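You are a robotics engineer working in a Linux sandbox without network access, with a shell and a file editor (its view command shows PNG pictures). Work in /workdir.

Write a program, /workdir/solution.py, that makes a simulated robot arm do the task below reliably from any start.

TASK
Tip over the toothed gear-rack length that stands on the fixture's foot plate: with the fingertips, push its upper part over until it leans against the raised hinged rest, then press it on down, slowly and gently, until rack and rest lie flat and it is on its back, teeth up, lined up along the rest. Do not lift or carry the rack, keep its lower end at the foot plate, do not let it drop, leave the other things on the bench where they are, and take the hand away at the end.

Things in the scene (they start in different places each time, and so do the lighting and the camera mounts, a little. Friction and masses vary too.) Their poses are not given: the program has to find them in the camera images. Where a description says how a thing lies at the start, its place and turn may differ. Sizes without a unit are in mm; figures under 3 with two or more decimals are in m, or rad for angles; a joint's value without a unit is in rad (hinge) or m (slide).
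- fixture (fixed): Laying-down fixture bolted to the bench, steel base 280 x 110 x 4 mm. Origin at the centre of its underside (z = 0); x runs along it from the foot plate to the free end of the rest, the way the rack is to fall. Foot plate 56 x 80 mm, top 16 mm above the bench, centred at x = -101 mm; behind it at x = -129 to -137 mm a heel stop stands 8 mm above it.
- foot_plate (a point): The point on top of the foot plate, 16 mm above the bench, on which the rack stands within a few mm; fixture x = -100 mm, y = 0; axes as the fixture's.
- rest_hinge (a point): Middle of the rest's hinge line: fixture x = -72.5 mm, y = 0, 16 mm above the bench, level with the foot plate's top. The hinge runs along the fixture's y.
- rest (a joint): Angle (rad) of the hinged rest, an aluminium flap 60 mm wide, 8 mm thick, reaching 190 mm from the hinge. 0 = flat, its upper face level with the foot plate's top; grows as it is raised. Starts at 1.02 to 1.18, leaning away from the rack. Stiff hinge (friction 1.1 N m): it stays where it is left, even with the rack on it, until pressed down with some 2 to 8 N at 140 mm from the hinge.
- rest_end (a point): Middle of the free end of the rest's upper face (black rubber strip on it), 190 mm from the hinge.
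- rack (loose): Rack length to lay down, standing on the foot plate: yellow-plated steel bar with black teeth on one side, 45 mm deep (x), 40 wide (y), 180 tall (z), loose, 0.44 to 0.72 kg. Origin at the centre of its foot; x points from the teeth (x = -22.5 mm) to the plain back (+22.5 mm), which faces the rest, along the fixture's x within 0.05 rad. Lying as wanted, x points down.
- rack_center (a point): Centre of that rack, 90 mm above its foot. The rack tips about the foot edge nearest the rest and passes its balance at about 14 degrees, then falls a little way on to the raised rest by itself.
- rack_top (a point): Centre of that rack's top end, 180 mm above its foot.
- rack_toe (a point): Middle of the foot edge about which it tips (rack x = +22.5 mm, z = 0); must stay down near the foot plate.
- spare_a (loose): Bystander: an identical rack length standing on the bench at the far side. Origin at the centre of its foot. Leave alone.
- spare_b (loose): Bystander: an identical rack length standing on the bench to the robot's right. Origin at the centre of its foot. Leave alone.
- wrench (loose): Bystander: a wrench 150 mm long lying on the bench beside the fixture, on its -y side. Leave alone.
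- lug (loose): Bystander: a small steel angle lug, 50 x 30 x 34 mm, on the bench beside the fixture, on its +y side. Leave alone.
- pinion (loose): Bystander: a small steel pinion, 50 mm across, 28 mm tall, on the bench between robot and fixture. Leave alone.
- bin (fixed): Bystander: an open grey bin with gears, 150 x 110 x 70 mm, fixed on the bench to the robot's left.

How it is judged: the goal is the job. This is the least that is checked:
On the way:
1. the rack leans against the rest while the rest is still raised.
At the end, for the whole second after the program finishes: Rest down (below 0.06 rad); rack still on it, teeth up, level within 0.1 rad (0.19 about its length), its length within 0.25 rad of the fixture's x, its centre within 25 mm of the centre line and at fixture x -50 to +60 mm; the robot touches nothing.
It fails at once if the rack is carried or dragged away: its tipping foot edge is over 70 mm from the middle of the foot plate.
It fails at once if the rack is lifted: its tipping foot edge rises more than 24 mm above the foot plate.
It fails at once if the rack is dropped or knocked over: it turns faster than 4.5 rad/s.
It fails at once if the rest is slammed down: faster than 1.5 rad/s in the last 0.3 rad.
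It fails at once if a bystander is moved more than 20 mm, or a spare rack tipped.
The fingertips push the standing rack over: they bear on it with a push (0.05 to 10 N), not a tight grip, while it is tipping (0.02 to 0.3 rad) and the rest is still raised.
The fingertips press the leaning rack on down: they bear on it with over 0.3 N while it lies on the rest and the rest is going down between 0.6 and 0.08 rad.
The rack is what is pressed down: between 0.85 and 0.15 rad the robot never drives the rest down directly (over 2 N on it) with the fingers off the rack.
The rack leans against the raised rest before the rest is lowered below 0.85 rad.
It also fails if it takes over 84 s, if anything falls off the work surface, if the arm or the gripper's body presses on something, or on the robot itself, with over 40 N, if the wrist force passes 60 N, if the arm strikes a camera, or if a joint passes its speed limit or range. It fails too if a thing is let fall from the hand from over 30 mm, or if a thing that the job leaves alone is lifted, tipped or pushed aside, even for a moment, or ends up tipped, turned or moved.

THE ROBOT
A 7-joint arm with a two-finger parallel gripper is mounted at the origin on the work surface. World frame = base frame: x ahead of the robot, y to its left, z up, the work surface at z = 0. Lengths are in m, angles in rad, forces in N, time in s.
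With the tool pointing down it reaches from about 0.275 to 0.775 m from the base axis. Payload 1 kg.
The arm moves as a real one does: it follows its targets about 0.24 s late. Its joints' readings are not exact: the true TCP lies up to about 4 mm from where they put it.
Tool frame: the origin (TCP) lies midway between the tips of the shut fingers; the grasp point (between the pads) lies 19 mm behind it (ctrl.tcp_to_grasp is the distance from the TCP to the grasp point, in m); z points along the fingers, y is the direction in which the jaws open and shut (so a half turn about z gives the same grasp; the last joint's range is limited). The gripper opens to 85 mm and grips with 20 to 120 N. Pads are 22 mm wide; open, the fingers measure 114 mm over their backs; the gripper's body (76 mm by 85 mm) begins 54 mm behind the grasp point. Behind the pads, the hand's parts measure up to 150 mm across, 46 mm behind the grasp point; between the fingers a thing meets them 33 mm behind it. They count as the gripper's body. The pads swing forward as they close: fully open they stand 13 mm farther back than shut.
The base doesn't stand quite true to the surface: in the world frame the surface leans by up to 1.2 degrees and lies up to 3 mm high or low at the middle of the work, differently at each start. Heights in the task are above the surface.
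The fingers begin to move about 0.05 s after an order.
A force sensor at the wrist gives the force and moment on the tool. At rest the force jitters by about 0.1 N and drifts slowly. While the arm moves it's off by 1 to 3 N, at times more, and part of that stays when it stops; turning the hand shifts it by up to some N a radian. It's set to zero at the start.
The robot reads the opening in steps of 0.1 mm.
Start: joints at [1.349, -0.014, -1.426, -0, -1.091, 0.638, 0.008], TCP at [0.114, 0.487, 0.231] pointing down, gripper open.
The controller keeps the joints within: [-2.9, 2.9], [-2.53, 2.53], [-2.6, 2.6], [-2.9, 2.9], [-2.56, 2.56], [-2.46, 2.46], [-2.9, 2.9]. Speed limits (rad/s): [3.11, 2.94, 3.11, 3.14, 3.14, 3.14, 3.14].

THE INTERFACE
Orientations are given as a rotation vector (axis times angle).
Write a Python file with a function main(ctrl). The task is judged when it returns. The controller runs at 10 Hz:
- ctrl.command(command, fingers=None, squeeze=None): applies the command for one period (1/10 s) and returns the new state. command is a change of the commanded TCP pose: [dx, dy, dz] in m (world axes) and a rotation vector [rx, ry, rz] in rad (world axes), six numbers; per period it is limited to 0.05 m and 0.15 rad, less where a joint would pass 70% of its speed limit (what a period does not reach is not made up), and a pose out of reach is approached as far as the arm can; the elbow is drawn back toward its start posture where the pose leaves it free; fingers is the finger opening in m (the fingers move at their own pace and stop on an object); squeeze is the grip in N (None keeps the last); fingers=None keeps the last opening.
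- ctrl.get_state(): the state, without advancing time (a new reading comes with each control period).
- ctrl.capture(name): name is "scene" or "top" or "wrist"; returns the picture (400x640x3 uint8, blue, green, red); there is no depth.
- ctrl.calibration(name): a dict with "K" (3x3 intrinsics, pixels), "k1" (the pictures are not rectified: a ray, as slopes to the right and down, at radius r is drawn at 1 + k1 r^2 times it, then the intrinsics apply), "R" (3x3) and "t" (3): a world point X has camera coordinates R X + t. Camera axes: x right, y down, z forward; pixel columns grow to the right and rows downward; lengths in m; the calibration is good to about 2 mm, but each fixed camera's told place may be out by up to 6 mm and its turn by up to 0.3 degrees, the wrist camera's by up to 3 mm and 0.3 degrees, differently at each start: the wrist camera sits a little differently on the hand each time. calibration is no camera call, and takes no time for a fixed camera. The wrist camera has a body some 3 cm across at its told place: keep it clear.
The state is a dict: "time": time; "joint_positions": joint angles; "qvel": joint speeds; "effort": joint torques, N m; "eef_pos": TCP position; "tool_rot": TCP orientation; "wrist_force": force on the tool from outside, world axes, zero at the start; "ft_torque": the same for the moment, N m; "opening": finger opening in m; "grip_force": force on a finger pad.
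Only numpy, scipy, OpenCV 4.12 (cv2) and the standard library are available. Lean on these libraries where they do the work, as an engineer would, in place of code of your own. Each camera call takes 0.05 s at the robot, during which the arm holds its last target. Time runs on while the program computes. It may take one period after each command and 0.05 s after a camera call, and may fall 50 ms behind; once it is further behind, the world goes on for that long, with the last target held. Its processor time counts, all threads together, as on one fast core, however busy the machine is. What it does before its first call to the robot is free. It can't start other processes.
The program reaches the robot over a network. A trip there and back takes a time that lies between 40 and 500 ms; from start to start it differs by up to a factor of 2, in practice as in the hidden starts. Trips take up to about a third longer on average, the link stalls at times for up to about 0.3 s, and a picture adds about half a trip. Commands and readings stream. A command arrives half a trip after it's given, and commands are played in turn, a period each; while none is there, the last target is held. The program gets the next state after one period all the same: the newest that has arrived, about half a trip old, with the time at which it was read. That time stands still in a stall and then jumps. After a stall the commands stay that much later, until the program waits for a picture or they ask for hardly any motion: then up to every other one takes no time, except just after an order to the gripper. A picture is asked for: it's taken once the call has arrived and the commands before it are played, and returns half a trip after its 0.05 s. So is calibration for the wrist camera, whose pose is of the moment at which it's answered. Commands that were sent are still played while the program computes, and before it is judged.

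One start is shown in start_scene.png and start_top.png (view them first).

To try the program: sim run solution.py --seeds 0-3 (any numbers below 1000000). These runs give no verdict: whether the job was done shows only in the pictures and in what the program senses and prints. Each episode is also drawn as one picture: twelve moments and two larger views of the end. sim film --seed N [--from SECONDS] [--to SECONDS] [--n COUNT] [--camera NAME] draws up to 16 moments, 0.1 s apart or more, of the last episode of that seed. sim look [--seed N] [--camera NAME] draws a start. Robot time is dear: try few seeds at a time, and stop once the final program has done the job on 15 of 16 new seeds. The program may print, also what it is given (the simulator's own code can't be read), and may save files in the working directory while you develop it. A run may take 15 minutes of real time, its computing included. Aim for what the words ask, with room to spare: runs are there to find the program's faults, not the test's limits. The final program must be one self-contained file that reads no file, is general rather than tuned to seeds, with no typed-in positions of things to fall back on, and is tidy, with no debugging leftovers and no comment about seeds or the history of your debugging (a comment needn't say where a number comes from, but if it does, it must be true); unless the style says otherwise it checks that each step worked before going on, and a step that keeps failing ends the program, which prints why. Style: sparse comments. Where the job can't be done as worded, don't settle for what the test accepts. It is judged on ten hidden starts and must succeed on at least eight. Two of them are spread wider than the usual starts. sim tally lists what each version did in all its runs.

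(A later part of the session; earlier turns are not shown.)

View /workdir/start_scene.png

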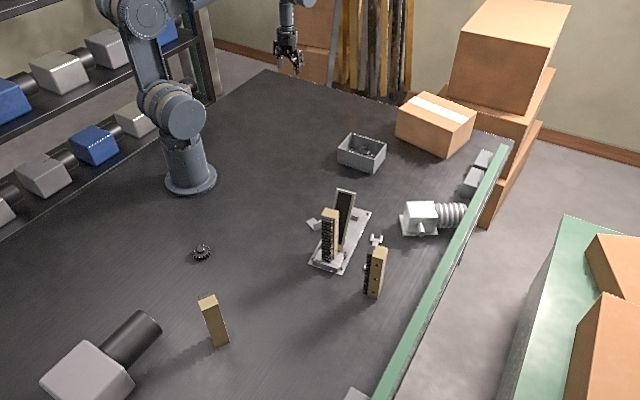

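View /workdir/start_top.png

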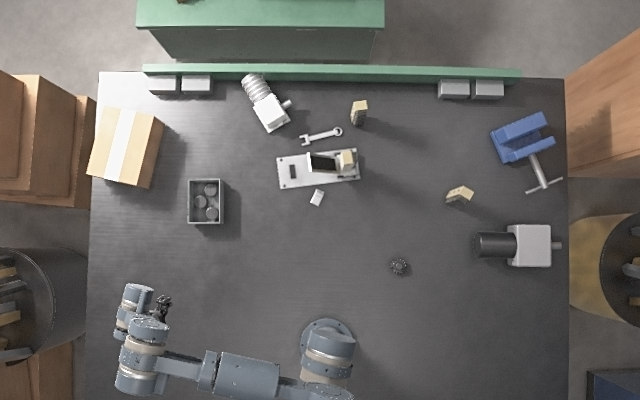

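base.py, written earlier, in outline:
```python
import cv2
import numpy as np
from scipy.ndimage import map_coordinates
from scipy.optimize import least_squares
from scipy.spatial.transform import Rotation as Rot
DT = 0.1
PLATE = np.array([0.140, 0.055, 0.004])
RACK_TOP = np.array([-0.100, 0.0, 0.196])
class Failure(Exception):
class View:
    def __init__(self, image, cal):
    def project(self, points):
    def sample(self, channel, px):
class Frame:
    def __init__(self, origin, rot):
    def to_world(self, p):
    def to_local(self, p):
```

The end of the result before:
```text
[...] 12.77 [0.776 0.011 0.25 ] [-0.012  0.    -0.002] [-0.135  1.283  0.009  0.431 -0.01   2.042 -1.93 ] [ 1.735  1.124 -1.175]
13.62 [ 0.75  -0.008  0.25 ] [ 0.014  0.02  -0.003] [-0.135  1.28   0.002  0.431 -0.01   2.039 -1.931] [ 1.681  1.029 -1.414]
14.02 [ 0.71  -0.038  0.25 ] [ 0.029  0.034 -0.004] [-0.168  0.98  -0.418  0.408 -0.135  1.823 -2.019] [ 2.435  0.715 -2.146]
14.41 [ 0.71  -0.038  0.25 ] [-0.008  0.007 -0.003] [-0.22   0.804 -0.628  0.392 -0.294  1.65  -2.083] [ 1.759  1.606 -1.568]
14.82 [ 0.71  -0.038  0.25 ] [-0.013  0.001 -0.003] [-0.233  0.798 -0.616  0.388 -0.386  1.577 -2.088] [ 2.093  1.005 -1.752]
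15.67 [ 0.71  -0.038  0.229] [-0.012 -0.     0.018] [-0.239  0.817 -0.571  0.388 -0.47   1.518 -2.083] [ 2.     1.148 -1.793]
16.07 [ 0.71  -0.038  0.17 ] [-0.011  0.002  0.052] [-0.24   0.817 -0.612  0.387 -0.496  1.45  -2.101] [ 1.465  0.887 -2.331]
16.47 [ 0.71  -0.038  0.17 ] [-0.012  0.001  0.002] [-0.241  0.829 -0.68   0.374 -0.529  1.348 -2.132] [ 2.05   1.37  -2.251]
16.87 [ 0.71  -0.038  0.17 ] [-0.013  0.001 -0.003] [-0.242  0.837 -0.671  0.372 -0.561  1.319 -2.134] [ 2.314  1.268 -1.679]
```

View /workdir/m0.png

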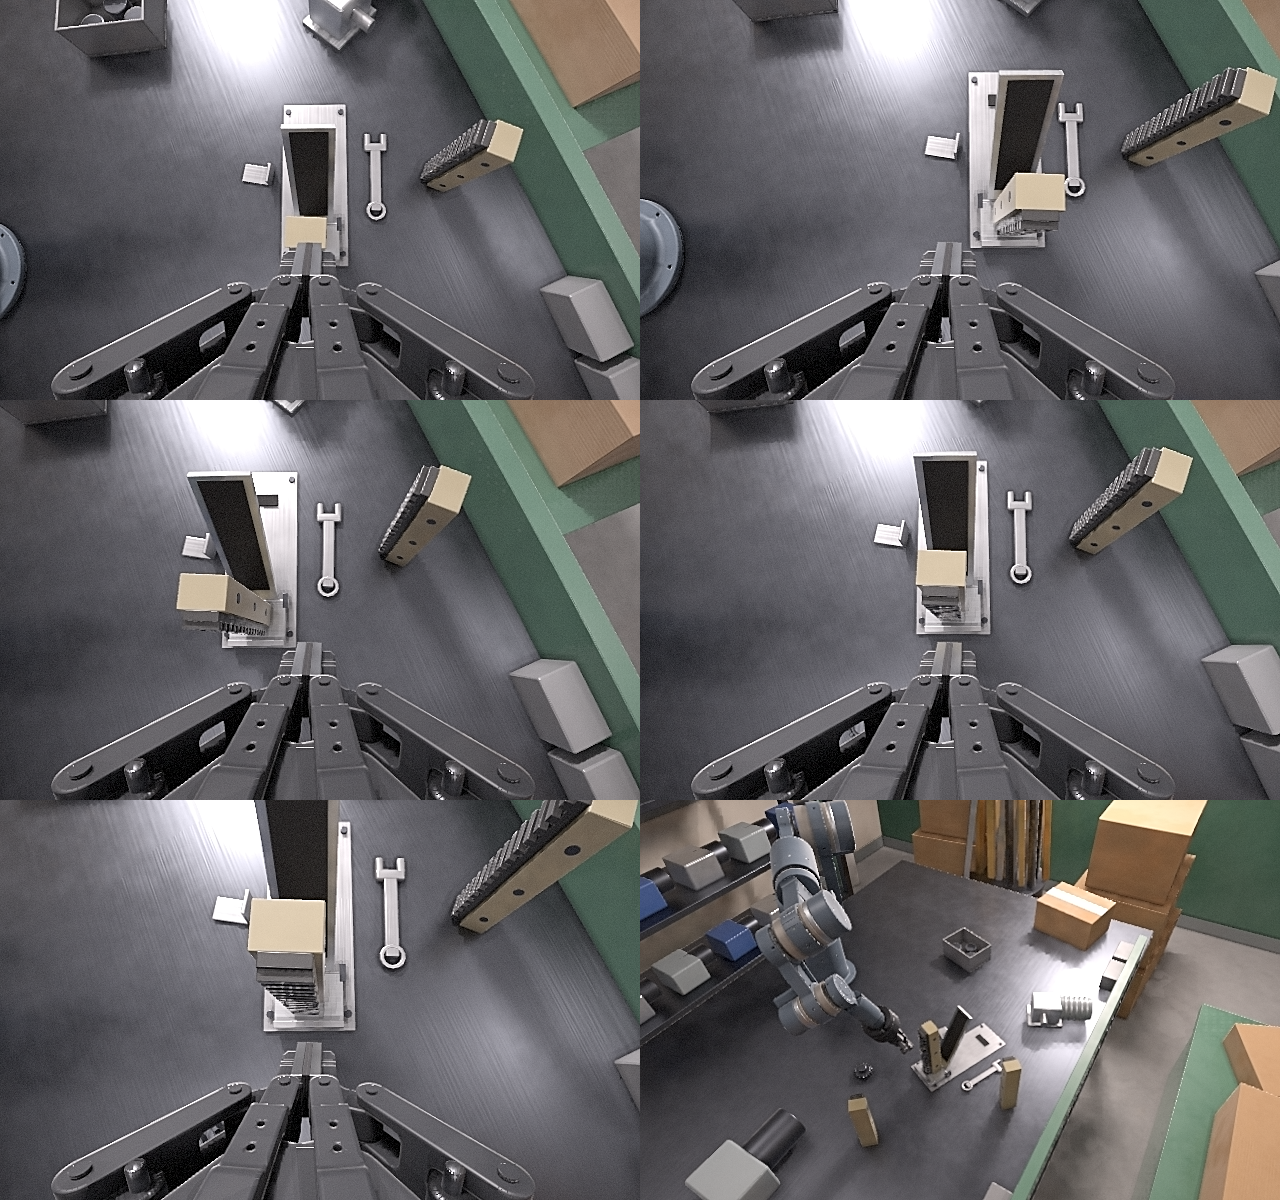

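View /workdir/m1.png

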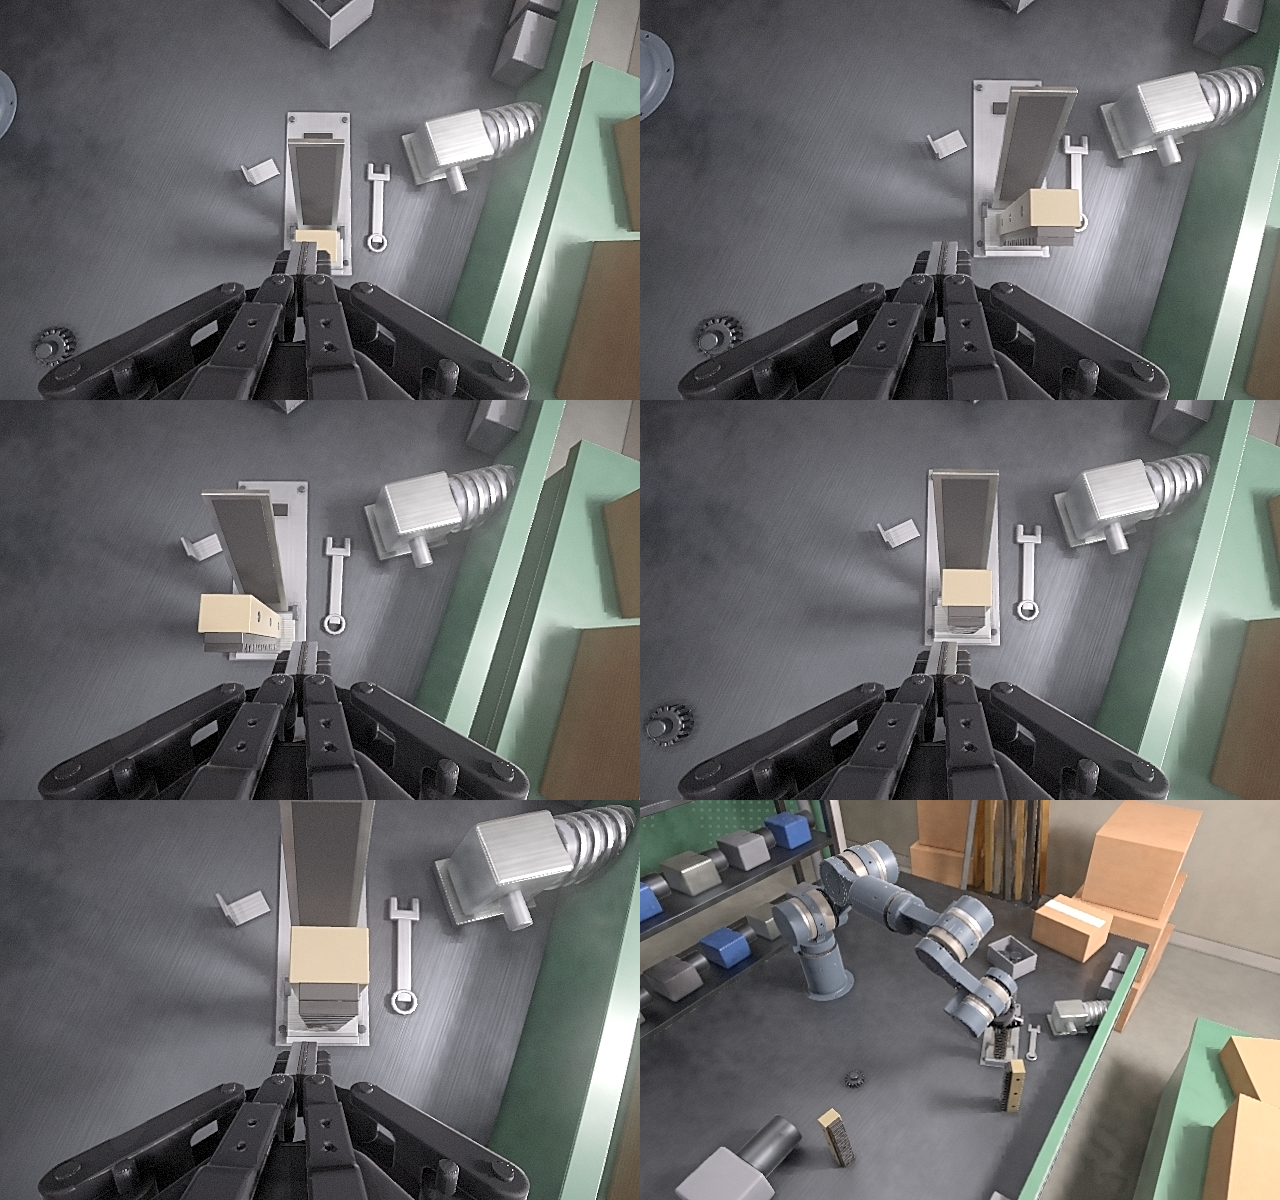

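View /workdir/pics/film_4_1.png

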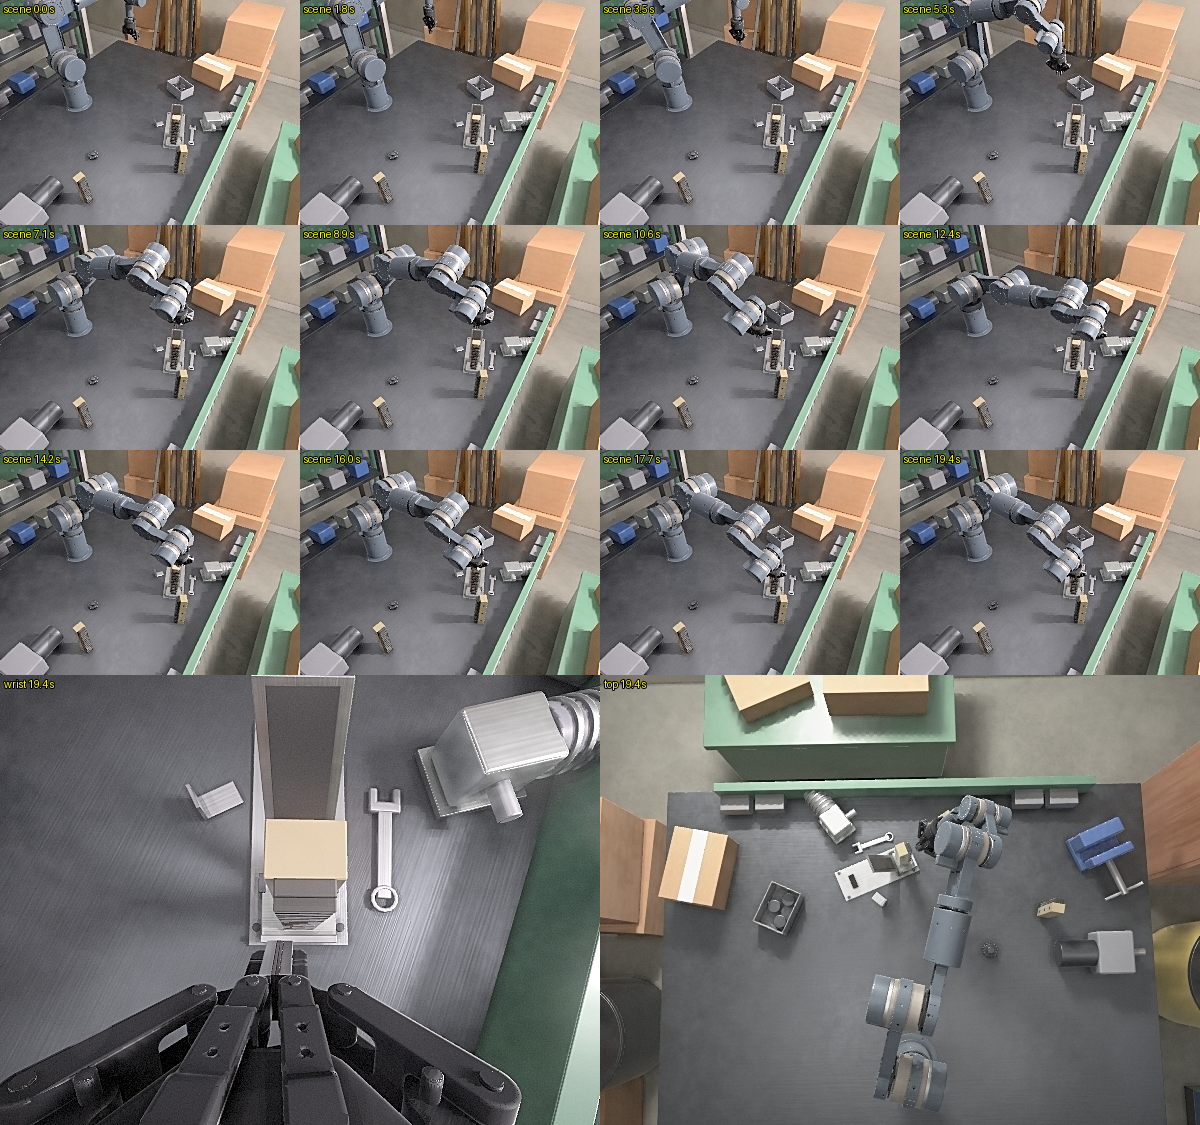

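```bash
cd /workdir; for s in $(seq 10 39); do sim look --seed $s --camera top; done | awk '{print $2}' > looks.txt; cat > t2.py <<'E'
from base import *
import pickle,glob,time
ds=[pickle.load(open(f,'rb')) for f in sorted(glob.glob('data/g*'))]
ims=[]
for k,p in enumerate(open('looks.txt').read().split()):
    im=cv2.imread(p); v=View(im,ds[0]['top'][1]); f,s=find_fixture(v)
    print(k+10,f.origin.round(3),round(np.degrees(f.rot.as_rotvec()[2])),round(s,2),f.to_world(RACK_TOP).round(3))
    c=v.project(f.to_world(PLATE*np.array([[1,1,1],[1,-1,1],[-1,-1,1],[-1,1,1]])))
    cv2.polylines(im,[np.rint(c).astype(np.int32)],True,(0,0,255)); cv2.circle(im,tuple(np.rint(v.project(f.to_world(RACK_TOP))).astype(int)),2,(255,0,0)); cv2.putText(im,str(k+10),(185,90),0,0.6,(0,255,255))
    ims.append(im[70:290,180:500])
cv2.imwrite('m.png',np.vstack([np.hstack(ims[i:i+5]) for i in range(0,30,5)]))
# kinematics
L=[s for f in glob.glob('data/e1*') for _,s in pickle.load(open(f,'rb'))['log']]
Q=np.array([s['joint_positions'] for s in L]);P=np.array([s['eef_pos'] for s in L]);RR=Rot.from_rotvec([s['tool_rot'] for s in L])
import itertools
def chain(Q,sg):
    R=Rot.identity(len(Q));out=[]
    for i,a in enumerate('zyyzyyz'):
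        R=R*Rot.from_euler(a,(sg[i]*Q[:,i])[:,None]);out.append(R)
    return out
for ax in itertools.product([1,-1],repeat=2):
    sg=[1,1,-1,ax[0],-1,1,ax[1]];c=chain(Q,sg);e=(c[-1].inv()*RR);print(sg,(e*e[0].inv()).magnitude().max())
    A=np.concatenate([np.tile([[0],[0],[1.]],(len(Q),1,1))]+[r.apply([0,0,1.])[:,:,None] for r in (c[1],c[2],c[4],c[5])],2).reshape(-1,5)
    x,res,*_=np.linalg.lstsq(A,P.ravel(),rcond=None);print(x,np.abs(A@x-P.ravel()).max())
E
python3 t2.py
```

View /workdir/m.png

```text
10 [ 0.696 -0.092  0.   ] 70 1.06 [ 0.662 -0.186  0.196]
11 [ 0.506 -0.031  0.   ] 65 1.23 [ 0.464 -0.122  0.196]
12 [0.476 0.15  0.   ] 72 1.25 [0.446 0.054 0.196]
13 [0.514 0.08  0.   ] 78 1.21 [ 0.492 -0.017  0.196]
14 [0.537 0.054 0.   ] 108 1.18 [ 0.567 -0.041  0.196]
15 [0.579 0.134 0.   ] 65 1.22 [0.536 0.043 0.196]
16 [0.458 0.009 0.   ] 82 1.2 [ 0.445 -0.09   0.196]
17 [0.515 0.013 0.   ] 82 1.19 [ 0.502 -0.086  0.196]
18 [0.64  0.066 0.   ] 65 1.18 [ 0.597 -0.025  0.196]
19 [ 0.565 -0.029  0.   ] 68 1.22 [ 0.526 -0.122  0.196]
20 [0.505 0.076 0.   ] 90 1.22 [ 0.505 -0.024  0.196]
21 [0.556 0.108 0.   ] 70 1.22 [0.522 0.014 0.196]
22 [ 0.621 -0.024  0.   ] 98 1.09 [ 0.634 -0.123  0.196]
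23 [0.515 0.134 0.   ] 68 1.22 [0.477 0.041 0.196]
24 [0.486 0.03  0.   ] 88 1.21 [ 0.482 -0.07   0.196]
25 [ 0.595 -0.119  0.   ] 85 1.19 [ 0.586 -0.218  0.196]
26 [ 0.485 -0.165  0.   ] 100 1.19 [ 0.502 -0.264  0.196]
27 [ 0.583 -0.018  0.   ] 80 1.17 [ 0.565 -0.117  0.196]
28 [0.509 0.136 0.   ] 65 1.23 [0.467 0.045 0.196]
29 [ 0.583 -0.087  0.   ] 80 1.17 [ 0.565 -0.186  0.196]
30 [0.575 0.024 0.   ] 95 1.17 [ 0.584 -0.075  0.196]
31 [ 0.565 -0.086  0.   ] 88 1.22 [ 0.561 -0.186  0.196]
32 [0.619 0.105 0.   ] 82 1.17 [0.606 0.005 0.196]
33 [0.517 0.11  0.   ] 75 1.22 [0.491 0.013 0.196]
34 [0.498 0.074 0.   ] 95 1.19 [ 0.507 -0.026  0.196]
35 [0.484 0.003 0.   ] 115 1.17 [ 0.526 -0.088  0.196]
36 [ 0.475 -0.068  0.   ] 85 1.2 [ 0.466 -0.168  0.196]
37 [ 0.645 -0.06   0.   ] 100 1.18 [ 0.663 -0.159  0.196]
38 [0.595 0.022 0.   ] 95 1.19 [ 0.604 -0.077  0.196]
39 [ 0.595 -0.085  0.   ] 80 1.2 [ 0.578 -0.184  0.196]
[1, 1, -1, 1, -1, 1, 1] 1.9018375876926e-15
[0.27826021 0.29151529 0.43354788 0.12877003 0.30621762] 0.003642677472446204
[1, 1, -1, 1, -1, 1, -1] 3.1309220534256554
[0.27826021 0.29151529 0.43354788 0.12877003 0.30621762] 0.003642677472446204
[1, 1, -1, -1, -1, 1, 1] 0.9021322178591237
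[-0.29517308  0.11496125  0.45007321  0.06682151 -0.42890864] 0.06448540861749541
[1, 1, -1, -1, -1, 1, -1] 3.135256713851918
[-0.29517308  0.11496125  0.45007321  0.06682151 -0.42890864] 0.06448540861749541
```

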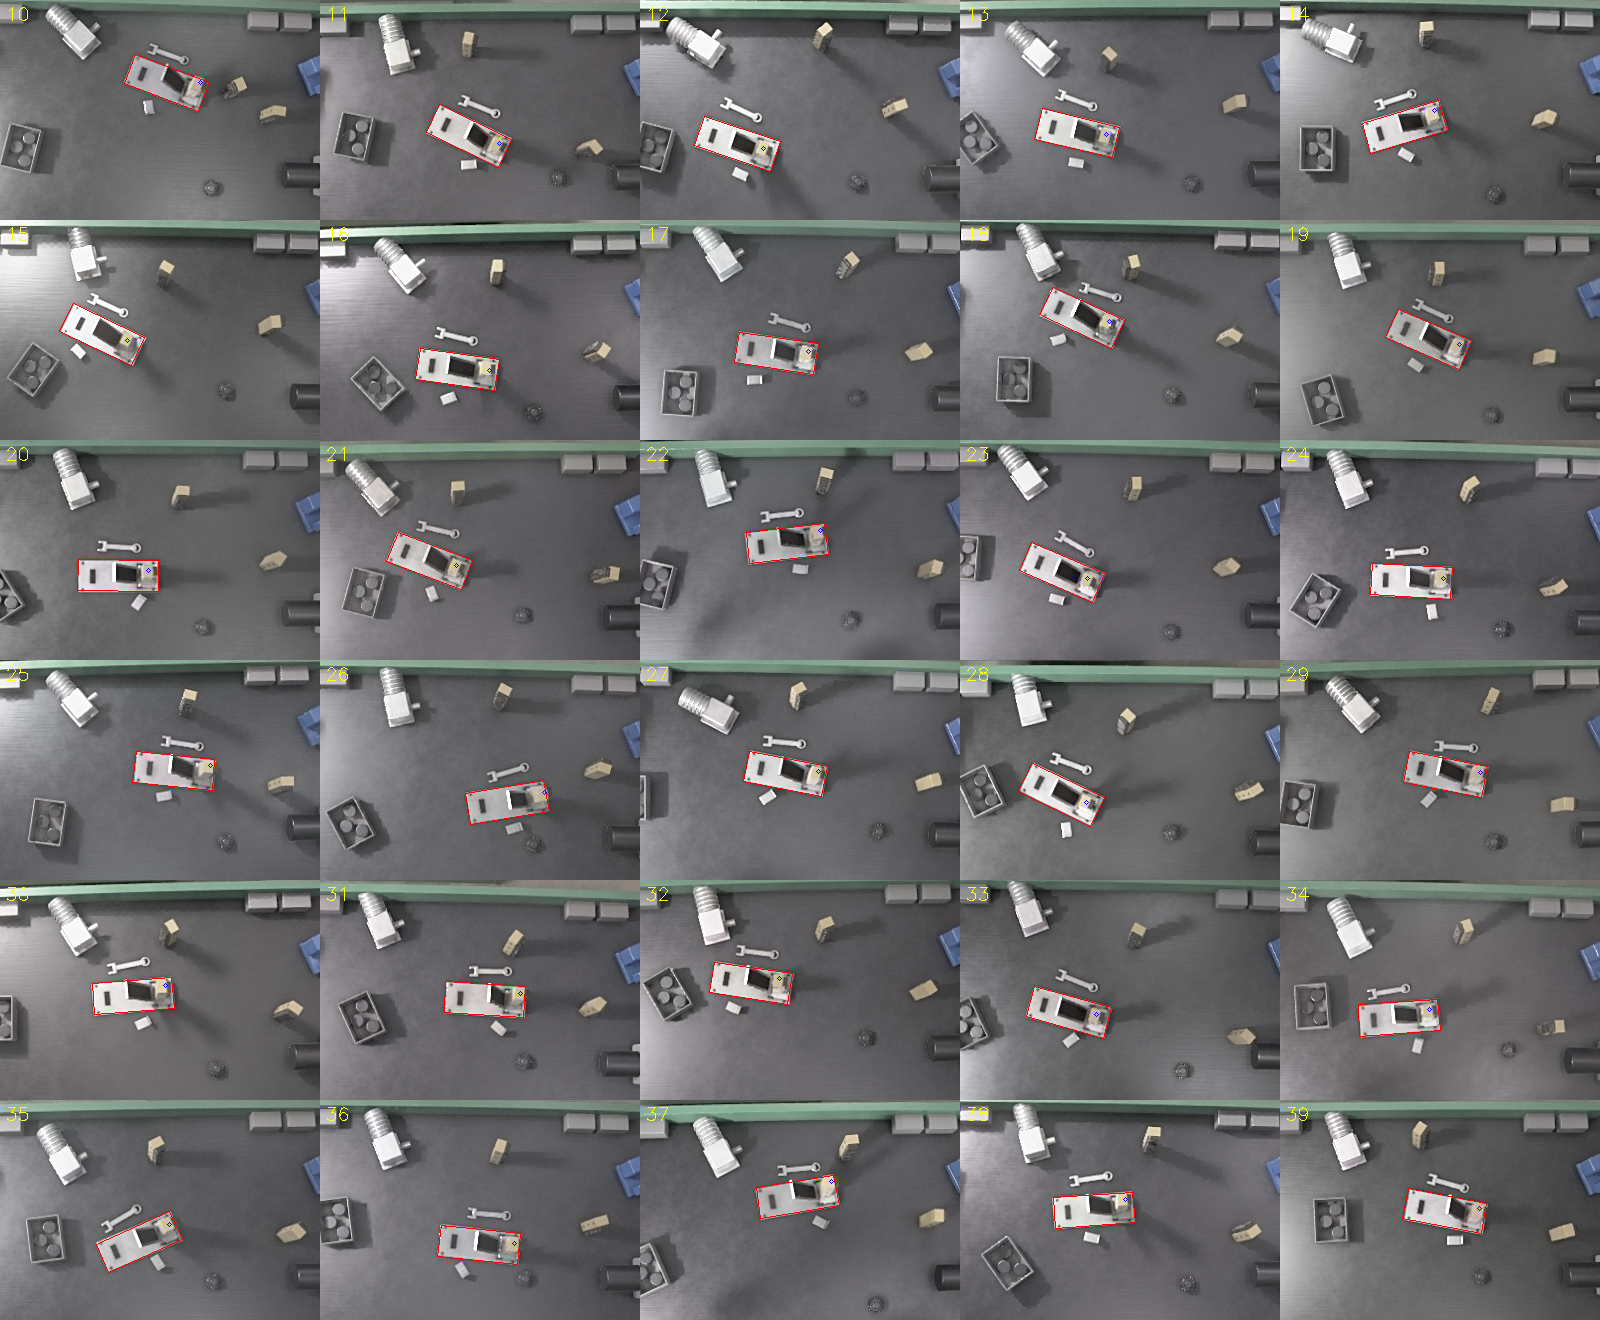

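```bash
cd /workdir; cat > t3.py <<'E'
from base import *
import pickle,glob
ims=[]
for f in sorted(glob.glob('data/e1*')):
    d=pickle.load(open(f,'rb'))
    for k in (3,5):
        v=View(*d['views'][k][1:])
        y=np.clip(v.yellow*600+60,0,255).astype(np.uint8)
        ims.append(np.hstack([v.image[40:270,220:470],cv2.cvtColor(y,cv2.COLOR_GRAY2BGR)[40:270,220:470]]))
cv2.imwrite('m.png',cv2.resize(np.vstack([np.hstack(ims[:2]),np.hstack(ims[2:])]),None,fx=1.9,fy=1.9,interpolation=cv2.INTER_CUBIC))
E
python3 t3.py
```

View /workdir/m.png

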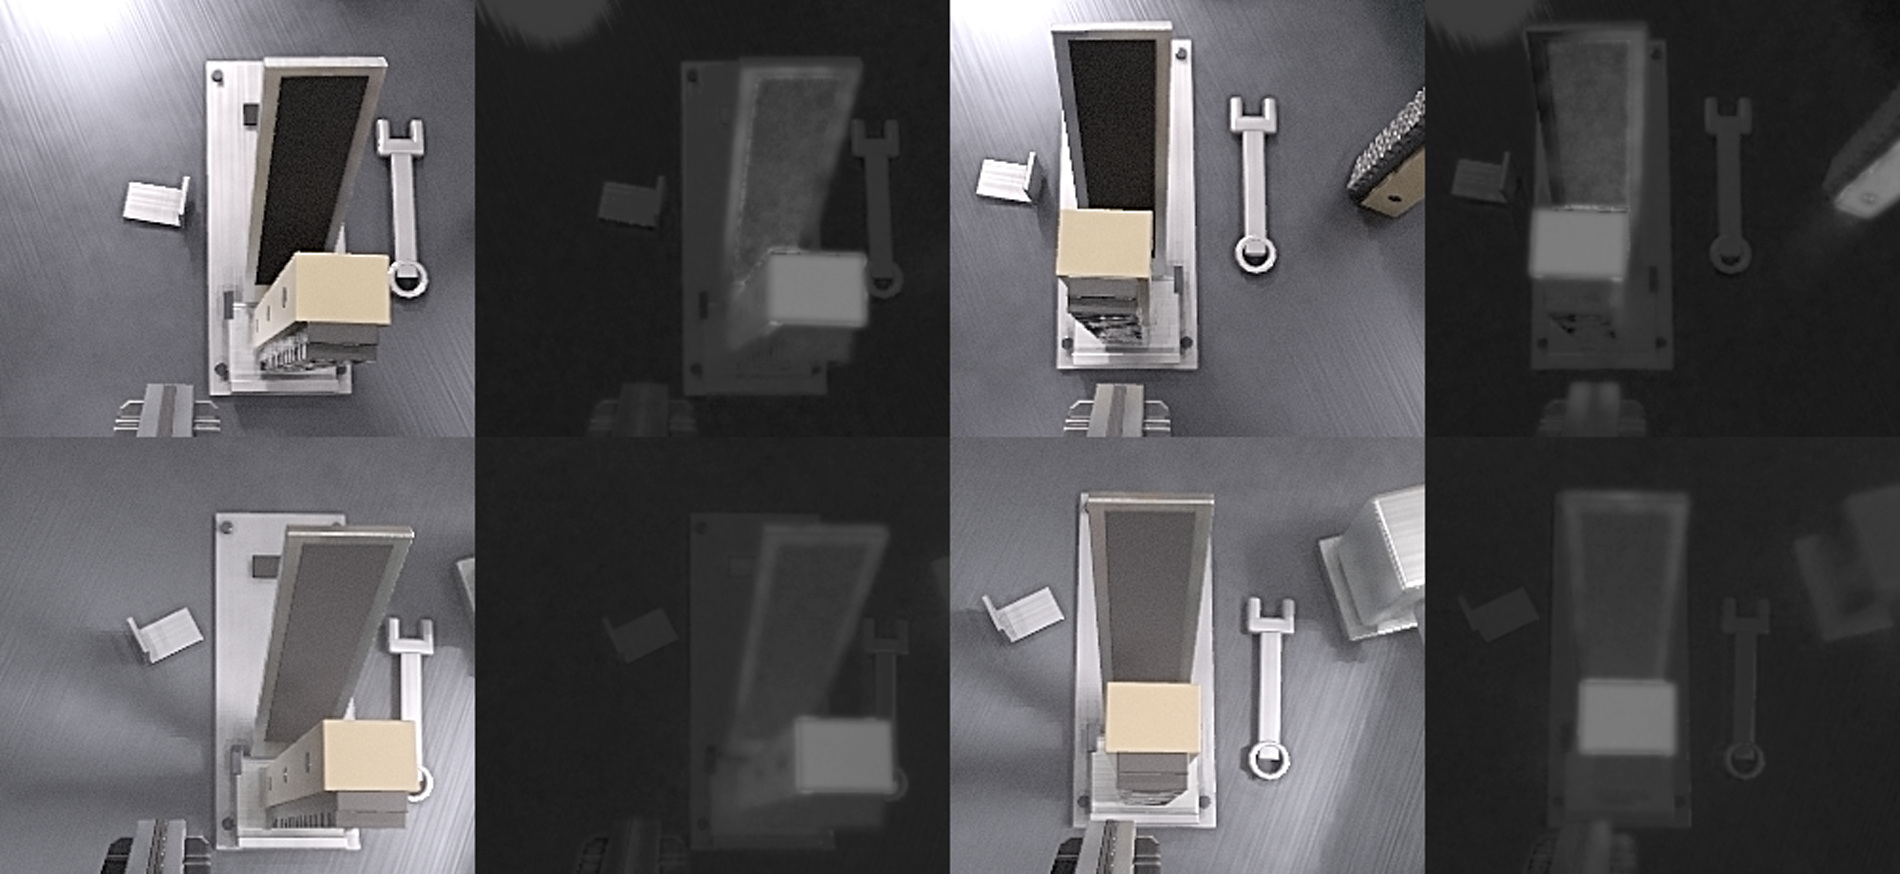

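```bash
cd /workdir; cat > vision.py <<'E'
"""Tip the standing gear rack on to the hinged rest, then press both down flat."""
import cv2
import numpy as np
from scipy.ndimage import map_coordinates
from scipy.optimize import least_squares
from scipy.spatial.transform import Rotation as Rot

DT = 0.1

# Fixture frame.
PLATE = np.array([0.140, 0.055, 0.004])  # half length, half width, thickness
TOE = np.array([-0.0775, 0.0, 0.016])
HINGE = np.array([-0.0725, 0.0, 0.016])
REST_LENGTH, REST_WIDTH = 0.190, 0.060

# Rack frame: the origin is the toe, so the teeth are at x = -RACK_DEPTH.
RACK_DEPTH, RACK_WIDTH, RACK_LENGTH = 0.045, 0.040, 0.180
BAR_DEPTH = 0.033  # the yellow part, without the teeth


class Failure(Exception):
    pass


class Frame:
    def __init__(self, origin, rot):
        self.origin, self.rot = np.asarray(origin, float), rot

    def to_world(self, points):
        return self.rot.apply(points) + self.origin

    def to_local(self, points):
        return self.rot.apply(points - self.origin, inverse=True)

    def child(self, origin, yaw=0.0, tilt=0.0, roll=0.0):
        return Frame(self.to_world(origin), self.rot * Rot.from_euler("ZYX", [yaw, tilt, roll]))


class View:
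    def __init__(self, image, calibration):
        self.K, self.R, self.t = (np.asarray(calibration[k], float) for k in "KRt")
        self.k1 = calibration["k1"]
        blue, green, red = cv2.split(cv2.GaussianBlur(image.astype(np.float32), (0, 0), 0.7))
        self.light = np.log((blue + green + red) / 3 + 40)
        self.yellow = ((red + green) / 2 - blue) / 100

    def project(self, points):
        camera = points @ self.R.T + self.t
        slope = camera[..., :2] / camera[..., 2:]
        slope = slope * (1 + self.k1 * np.sum(slope**2, axis=-1, keepdims=True))
        return slope * np.diag(self.K)[:2] + self.K[:2, 2]


def sample(channel, pixels):
    return map_coordinates(channel, [pixels[..., 1], pixels[..., 0]], order=1, mode="nearest")


def outline(x0, x1, half_width, z, per_side):
    """Points along a rectangle's sides, and the outward direction at each."""
    corners = np.array([[x0, -half_width, z], [x1, -half_width, z], [x1, half_width, z], [x0, half_width, z]])
    share = np.linspace(0.06, 0.94, per_side)[:, None]
    points = np.vstack([a + share * (b - a) for a, b in zip(corners, np.roll(corners, -1, 0))])
    return points, np.repeat([[0, -1, 0], [1, 0, 0], [0, 1, 0], [-1, 0, 0]], per_side, 0)


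def find_edges(view, frame, points, outward, reach, strength):
    """Search across the projected outline; returns edge pixels, normals and edge strengths."""
    pixels = view.project(frame.to_world(points))
    along = view.project(frame.to_world(points + 1e-3 * np.cross([0, 0, 1], outward))) - pixels
    out = view.project(frame.to_world(points + 1e-3 * outward)) - pixels
    normal = along[:, ::-1] * [1, -1] / np.linalg.norm(along, axis=1, keepdims=True)
    normal *= np.sign(np.sum(normal * out, axis=1, keepdims=True))
    offsets = np.arange(-reach, reach + 0.01, 0.25)
    line = pixels[:, None] + offsets[:, None] * normal[:, None]
    inner, outer = line - normal[:, None], line + normal[:, None]
    response = strength(*(sample(c, inner) - sample(c, outer) for c in (view.light, view.yellow)))
    return line[np.arange(len(line)), response.argmax(1)], normal, response.max(1)


def fit_outline(views, pose, start, spread, shape, passes, usable=None):
    """Fit pose(parameters) to the views' edges; returns the parameters and the share of points matched."""
    points, outward = shape
    params = start
    for reach, strength in passes:
        found = []
        for view in views:
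            edge, normal, response = find_edges(view, pose(params), points, outward, reach, strength)
            seen = np.ones(len(points), bool) if usable is None else usable(view, pose(params), points)
            found.append((view, points[seen], edge[seen], normal[seen], response[seen] > 0.06))

        def misses(p):
            frame = pose(p)
            return np.concatenate([np.sum((view.project(frame.to_world(pts)) - edge) * normal, 1)[clear]
                                   for view, pts, edge, normal, clear in found])

        params = least_squares(lambda p: np.r_[misses(p), (p - start) / spread], params,
                               loss="soft_l1", f_scale=0.5, x_scale=spread, max_nfev=20).x
    return params, np.sum(np.abs(misses(params)) < 1.0) / max(sum(len(f[1]) for f in found), 1)


def brighter(light, yellow):
    return light


def yellower(light, yellow):
    return yellow


def contrast(light, yellow):
    return np.abs(light) + yellow


def find_fixture(view):
    """Rough pose from overhead: a bright rectangle with a yellow rack top over one end."""
    cell, half = 0.004, 125
    ticks = np.arange(-half, half + 1) * cell
    middle = np.array([0.525, 0.0, 0.0])  # of the arm's reach
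    grid = np.stack([*np.meshgrid(ticks, ticks), np.zeros((len(ticks), len(ticks)))], -1) + middle
    light = sample(view.light, view.project(grid + [0, 0, PLATE[2]]))
    yellow = cv2.blur(sample(view.yellow, view.project(grid + [0, 0, TOE[2] + RACK_LENGTH])), (7, 7))
    a, b = np.rint(PLATE[:2] / cell).astype(int)
    back = round((BAR_DEPTH / 2 - TOE[0]) / cell)
    best_score, best = -np.inf, None
    for yaw in np.arange(0, 180, 2.0):
        warp = cv2.getRotationMatrix2D((half, half), yaw, 1)
        grey, tops = (cv2.warpAffine(im, warp, im.shape, borderMode=cv2.BORDER_REPLICATE) for im in (light, yellow))
        ends = cv2.blur(np.clip(cv2.Sobel(grey, -1, 1, 0), -0.8, 0.8), (1, 2 * b - 1))
        sides = cv2.blur(np.clip(cv2.Sobel(grey, -1, 0, 1), -0.8, 0.8), (2 * a - 1, 1))
        border = (np.roll(ends, a, 1) - np.roll(ends, -a, 1) + 2 * (np.roll(sides, b, 0) - np.roll(sides, -b, 0))) / 4.8
        for shift, flip in ((back, 0), (-back, 180)):
            _, score, _, (u, v) = cv2.minMaxLoc(border + np.clip(np.roll(tops, shift, 1), 0, 0.3))
            if score > best_score:
                origin = middle + Rot.from_euler("z", yaw, degrees=True).apply([ticks[u], ticks[v], 0])
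                best_score, best = score, Frame(origin, Rot.from_euler("z", yaw + flip, degrees=True))
    return best, best_score


def plate_in_sight(view, fixture, points):
    """Which points of the base plate neither the standing rack nor the raised rest can hide."""
    rack = [TOE + [x, y, z] for x in (-RACK_DEPTH, 0) for y in (-RACK_WIDTH / 2, RACK_WIDTH / 2)
            for z in (0, RACK_LENGTH)]
    rest = [HINGE + [r * np.cos(angle), y, r * np.sin(angle)] for angle in (0.98, 1.2)
            for y in (-REST_WIDTH / 2, REST_WIDTH / 2) for r in (0, REST_LENGTH)]
    hulls = [cv2.convexHull(view.project(fixture.to_world(np.array(c))).astype(np.float32)) for c in (rack, rest)]
    return np.array([all(cv2.pointPolygonTest(hull, tuple(pixel), True) < -4 for hull in hulls)
                     for pixel in view.project(fixture.to_world(points))])


def fit_fixture(views, rough):
    def pose(p):
        return rough.child(p[:3], *p[3:])

    params, matched = fit_outline(views, pose, np.zeros(6), np.array([0.02, 0.02, 0.004, 0.05, 0.01, 0.01]),
                                  outline(-PLATE[0], PLATE[0], PLATE[1], PLATE[2], 24),
                                  [(12, brighter), (5, brighter), (2, brighter)], plate_in_sight)
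    return pose(params), matched


def fit_rack(views, fixture, start, spread):
    """Fit the rack's yellow end face; the parameters are toe x, y, z, yaw and tilt on the fixture."""
    def pose(p):
        return fixture.child(p[:3], *p[3:])

    return fit_outline(views, pose, start, spread, outline(-BAR_DEPTH, 0, RACK_WIDTH / 2, RACK_LENGTH, 12),
                       [(20, yellower), (6, yellower), (2.5, contrast), (1.5, contrast)])
E
cat > t4.py <<'E'
import vision
from vision import *
import pickle,glob,time
np.set_printoptions(precision=4,suppress=True,linewidth=200)
ims=[]
for f in sorted(glob.glob('data/e1*')):
    d=pickle.load(open(f,'rb'))
    V=[View(*v[1:]) for v in d['views']]
    rough,s=find_fixture(V[0]);print(rough.origin,s)
    for idx in ([3,5],[3,4],[4,5],[3],[5]):
        t=time.process_time()
        vs=[V[i] for i in idx]
        fx,m=fit_fixture(vs,rough)
        print(idx,fx.origin,fx.rot.as_euler('ZYX'),m)
        for bd in (0.031,0.033,0.035):
            vision.BAR_DEPTH=bd
            p,m=fit_rack(vs,fx,np.r_[TOE,0,0],np.array([.005,.005,.002,.05,.005]))
            print('    ',bd,p,m,fx.child(p[:3],*p[3:]).to_world([0,0,.18]),time.process_time()-t)
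    vision.BAR_DEPTH=0.033
    vs=[V[3],V[5]];fx,m=fit_fixture(vs,rough);p,m=fit_rack(vs,fx,np.r_[TOE,0,0],np.array([.005,.005,.002,.05,.005]))
    for i in (3,5,6):
        im=cv2.resize(d['views'][i][1],None,fx=3,fy=3,interpolation=cv2.INTER_CUBIC)
        pts=outline(-PLATE[0], PLATE[0], PLATE[1], PLATE[2], 24)[0];pts=pts[plate_in_sight(V[i],fx,pts)]
        for q in np.vstack([V[i].project(fx.to_world(pts)),V[i].project(fx.child(p[:3],*p[3:]).to_world(outline(-.033,0,.02,.18,12)[0]))]): cv2.circle(im,tuple(np.rint(q*3+1).astype(int)),2,(0,0,255),-1)
        ims.append(im[100:800,700:1350])
cv2.imwrite('m.png',np.vstack([np.hstack(ims[:3]),np.hstack(ims[3:])]))
E
python3 t4.py
```

View /workdir/m.png

```text
[ 0.6027 -0.0745  0.    ] 1.2256180047988892
[3, 5] [ 0.5948 -0.0811 -0.0025] [ 1.1841 -0.0065 -0.0021] 0.9107142857142857
     0.031 [-0.0777  0.0012  0.0157 -0.0399  0.002 ] 0.90625 [ 0.5637 -0.1534  0.1927] 0.04281276300000014
     0.033 [-0.1033  0.0022  0.0147 -0.0395  0.1511] 0.8020833333333334 [ 0.5642 -0.1523  0.1897] 0.07208030200000004
     0.035 [-0.1254  0.0031  0.0163 -0.0415  0.282 ] 0.7708333333333334 [ 0.5646 -0.1515  0.1862] 0.09685224199999998
[3, 4] [ 0.5953 -0.0806 -0.0046] [ 1.1832 -0.0104  0.0011] 0.9411764705882353
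     0.031 [-0.0776  0.0018  0.0175 -0.0361  0.0014] 0.8645833333333334 [ 0.5638 -0.1535  0.1921] 0.04191902400000003
     0.033 [-0.0772  0.002   0.0172 -0.0327  0.0052] 0.5625 [ 0.5641 -0.1525  0.1918] 0.06512740499999992
     0.035 [-0.0764  0.002   0.0172 -0.0333  0.0108] 0.5 [ 0.5649 -0.1508  0.1918] 0.09329446399999997
[4, 5] [ 0.5952 -0.0814 -0.0035] [ 1.1832 -0.011   0.0036] 0.9137931034482759
     0.031 [-0.0767  0.0028  0.0158 -0.0403  0.0013] 0.9583333333333334 [ 0.5636 -0.1534  0.1915] 0.040630394000000125
     0.033 [-0.0775  0.0032  0.0149 -0.0324  0.0119] 0.6145833333333334 [ 0.5637 -0.1522  0.1905] 0.06425646499999993
     0.035 [-0.1153  0.0036  0.0155  0.0066  0.2294] 0.6354166666666666 [ 0.5633 -0.151   0.1865] 0.09719435200000004
[3] [ 0.595  -0.0803 -0.0027] [ 1.1828  0.0015 -0.0003] 0.9137931034482759
     0.031 [-0.0793  0.001   0.0139 -0.0332  0.0004] 0.9166666666666666 [ 0.5642 -0.153   0.1914] 0.027421159999999833
     0.033 [-0.0777  0.0005  0.0112 -0.0158  0.001 ] 0.5 [ 0.5652 -0.1516  0.1887] 0.04079976499999982
     0.035 [-0.0754 -0.0002  0.0104 -0.0319  0.0014] 0.7291666666666666 [ 0.5668 -0.1496  0.1879] 0.055575598999999976
[5] [ 0.5947 -0.0818 -0.0011] [ 1.1832 -0.0037 -0.0004] 1.0
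     0.031 [-0.0778  0.0015  0.0145 -0.0405  0.0009] 0.9583333333333334 [ 0.5636 -0.1537  0.1932] 0.026754299999999898
     0.033 [-0.0763  0.0017  0.0127 -0.0392  0.0022] 0.6041666666666666 [ 0.5641 -0.152   0.1913] 0.041146404999999886
     0.035 [-0.0741  0.0013  0.0143 -0.048   0.0018] 0.7708333333333334 [ 0.5653 -0.1502  0.1929] 0.059323768000000054
[0.6457 0.1178 0.    ] 1.1004897356033325
[3, 5] [ 0.6504  0.0981 -0.003 ] [1.9554 0.005  0.0081] 0.8898305084745762
     0.031 [-0.0797 -0.0024  0.0165 -0.0018  0.0016] 0.6041666666666666 [0.6835 0.0268 0.1939] 0.04806491099999999
     0.033 [-0.0793 -0.0025  0.0161 -0.0058  0.0023] 0.4375 [0.6834 0.0274 0.1935] 0.0682793530000001
     0.035 [-0.0752 -0.0022  0.0173  0.0076  0.0007] 0.6041666666666666 [0.6817 0.0308 0.1946] 0.09281218400000002
[3, 4] [ 0.6431  0.1182 -0.0194] [1.9613 0.1212 0.0022] 0.680672268907563
     0.031 [-0.078  -0.001   0.0169 -0.0371 -0.0004] 0.17708333333333334 [0.6649 0.069  0.1855] 0.04490224300000012
     0.033 [-0.08    0.0005  0.0191 -0.0256 -0.0004] 0.1875 [0.6642 0.0669 0.188 ] 0.059233057000000144
     0.035 [-0.0783 -0.0007  0.0177 -0.053  -0.    ] 0.1875 [0.6647 0.0688 0.1864] 0.07219299199999996
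[4, 5] [ 0.6453  0.1099 -0.0096] [1.963  0.0889 0.047 ] 0.6869565217391305
     0.031 [-0.079   0.0004  0.0153 -0.0192 -0.0011] 0.3541666666666667 [0.6769 0.0563 0.1918] 0.04834750099999985
     0.033 [-0.0772  0.0003  0.0151 -0.0228 -0.0004] 0.3645833333333333 [0.6763 0.0581 0.1914] 0.06236480599999994
     0.035 [-0.0732  0.0059  0.0079 -0.0368  0.0006] 0.4270833333333333 [0.6694 0.0592 0.1842] 0.0876404959999999
[3] [ 0.6474  0.1092 -0.0203] [ 1.9593  0.0057 -0.0012] 0.896551724137931
     0.031 [-0.0897 -0.0055  0.0263 -0.0105 -0.0001] 0.9583333333333334 [0.6858 0.0292 0.1865] 0.03333747699999989
     0.033 [-0.0884 -0.0068  0.0225 -0.0216  0.0003] 0.5625 [0.6865 0.031  0.1828] 0.04779628199999997
     0.035 [-0.0866 -0.0084  0.0177 -0.0236  0.0005] 0.3541666666666667 [0.6873 0.0332 0.1779] 0.06217740599999999
[5] [ 0.6499  0.0978 -0.003 ] [ 1.9558  0.0009 -0.    ] 0.85
     0.031 [-0.0777 -0.0041  0.0101 -0.0131  0.0005] 0.9166666666666666 [0.6828 0.0275 0.1871] 0.028473739000000053
     0.033 [-0.0759 -0.0038  0.006  -0.0037  0.0014] 0.5 [0.6818 0.0293 0.183 ] 0.04373189299999991
     0.035 [-0.074  -0.0035  0.0043  0.0104  0.0019] 0.3333333333333333 [0.6807 0.031  0.1814] 0.06004896699999995
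```

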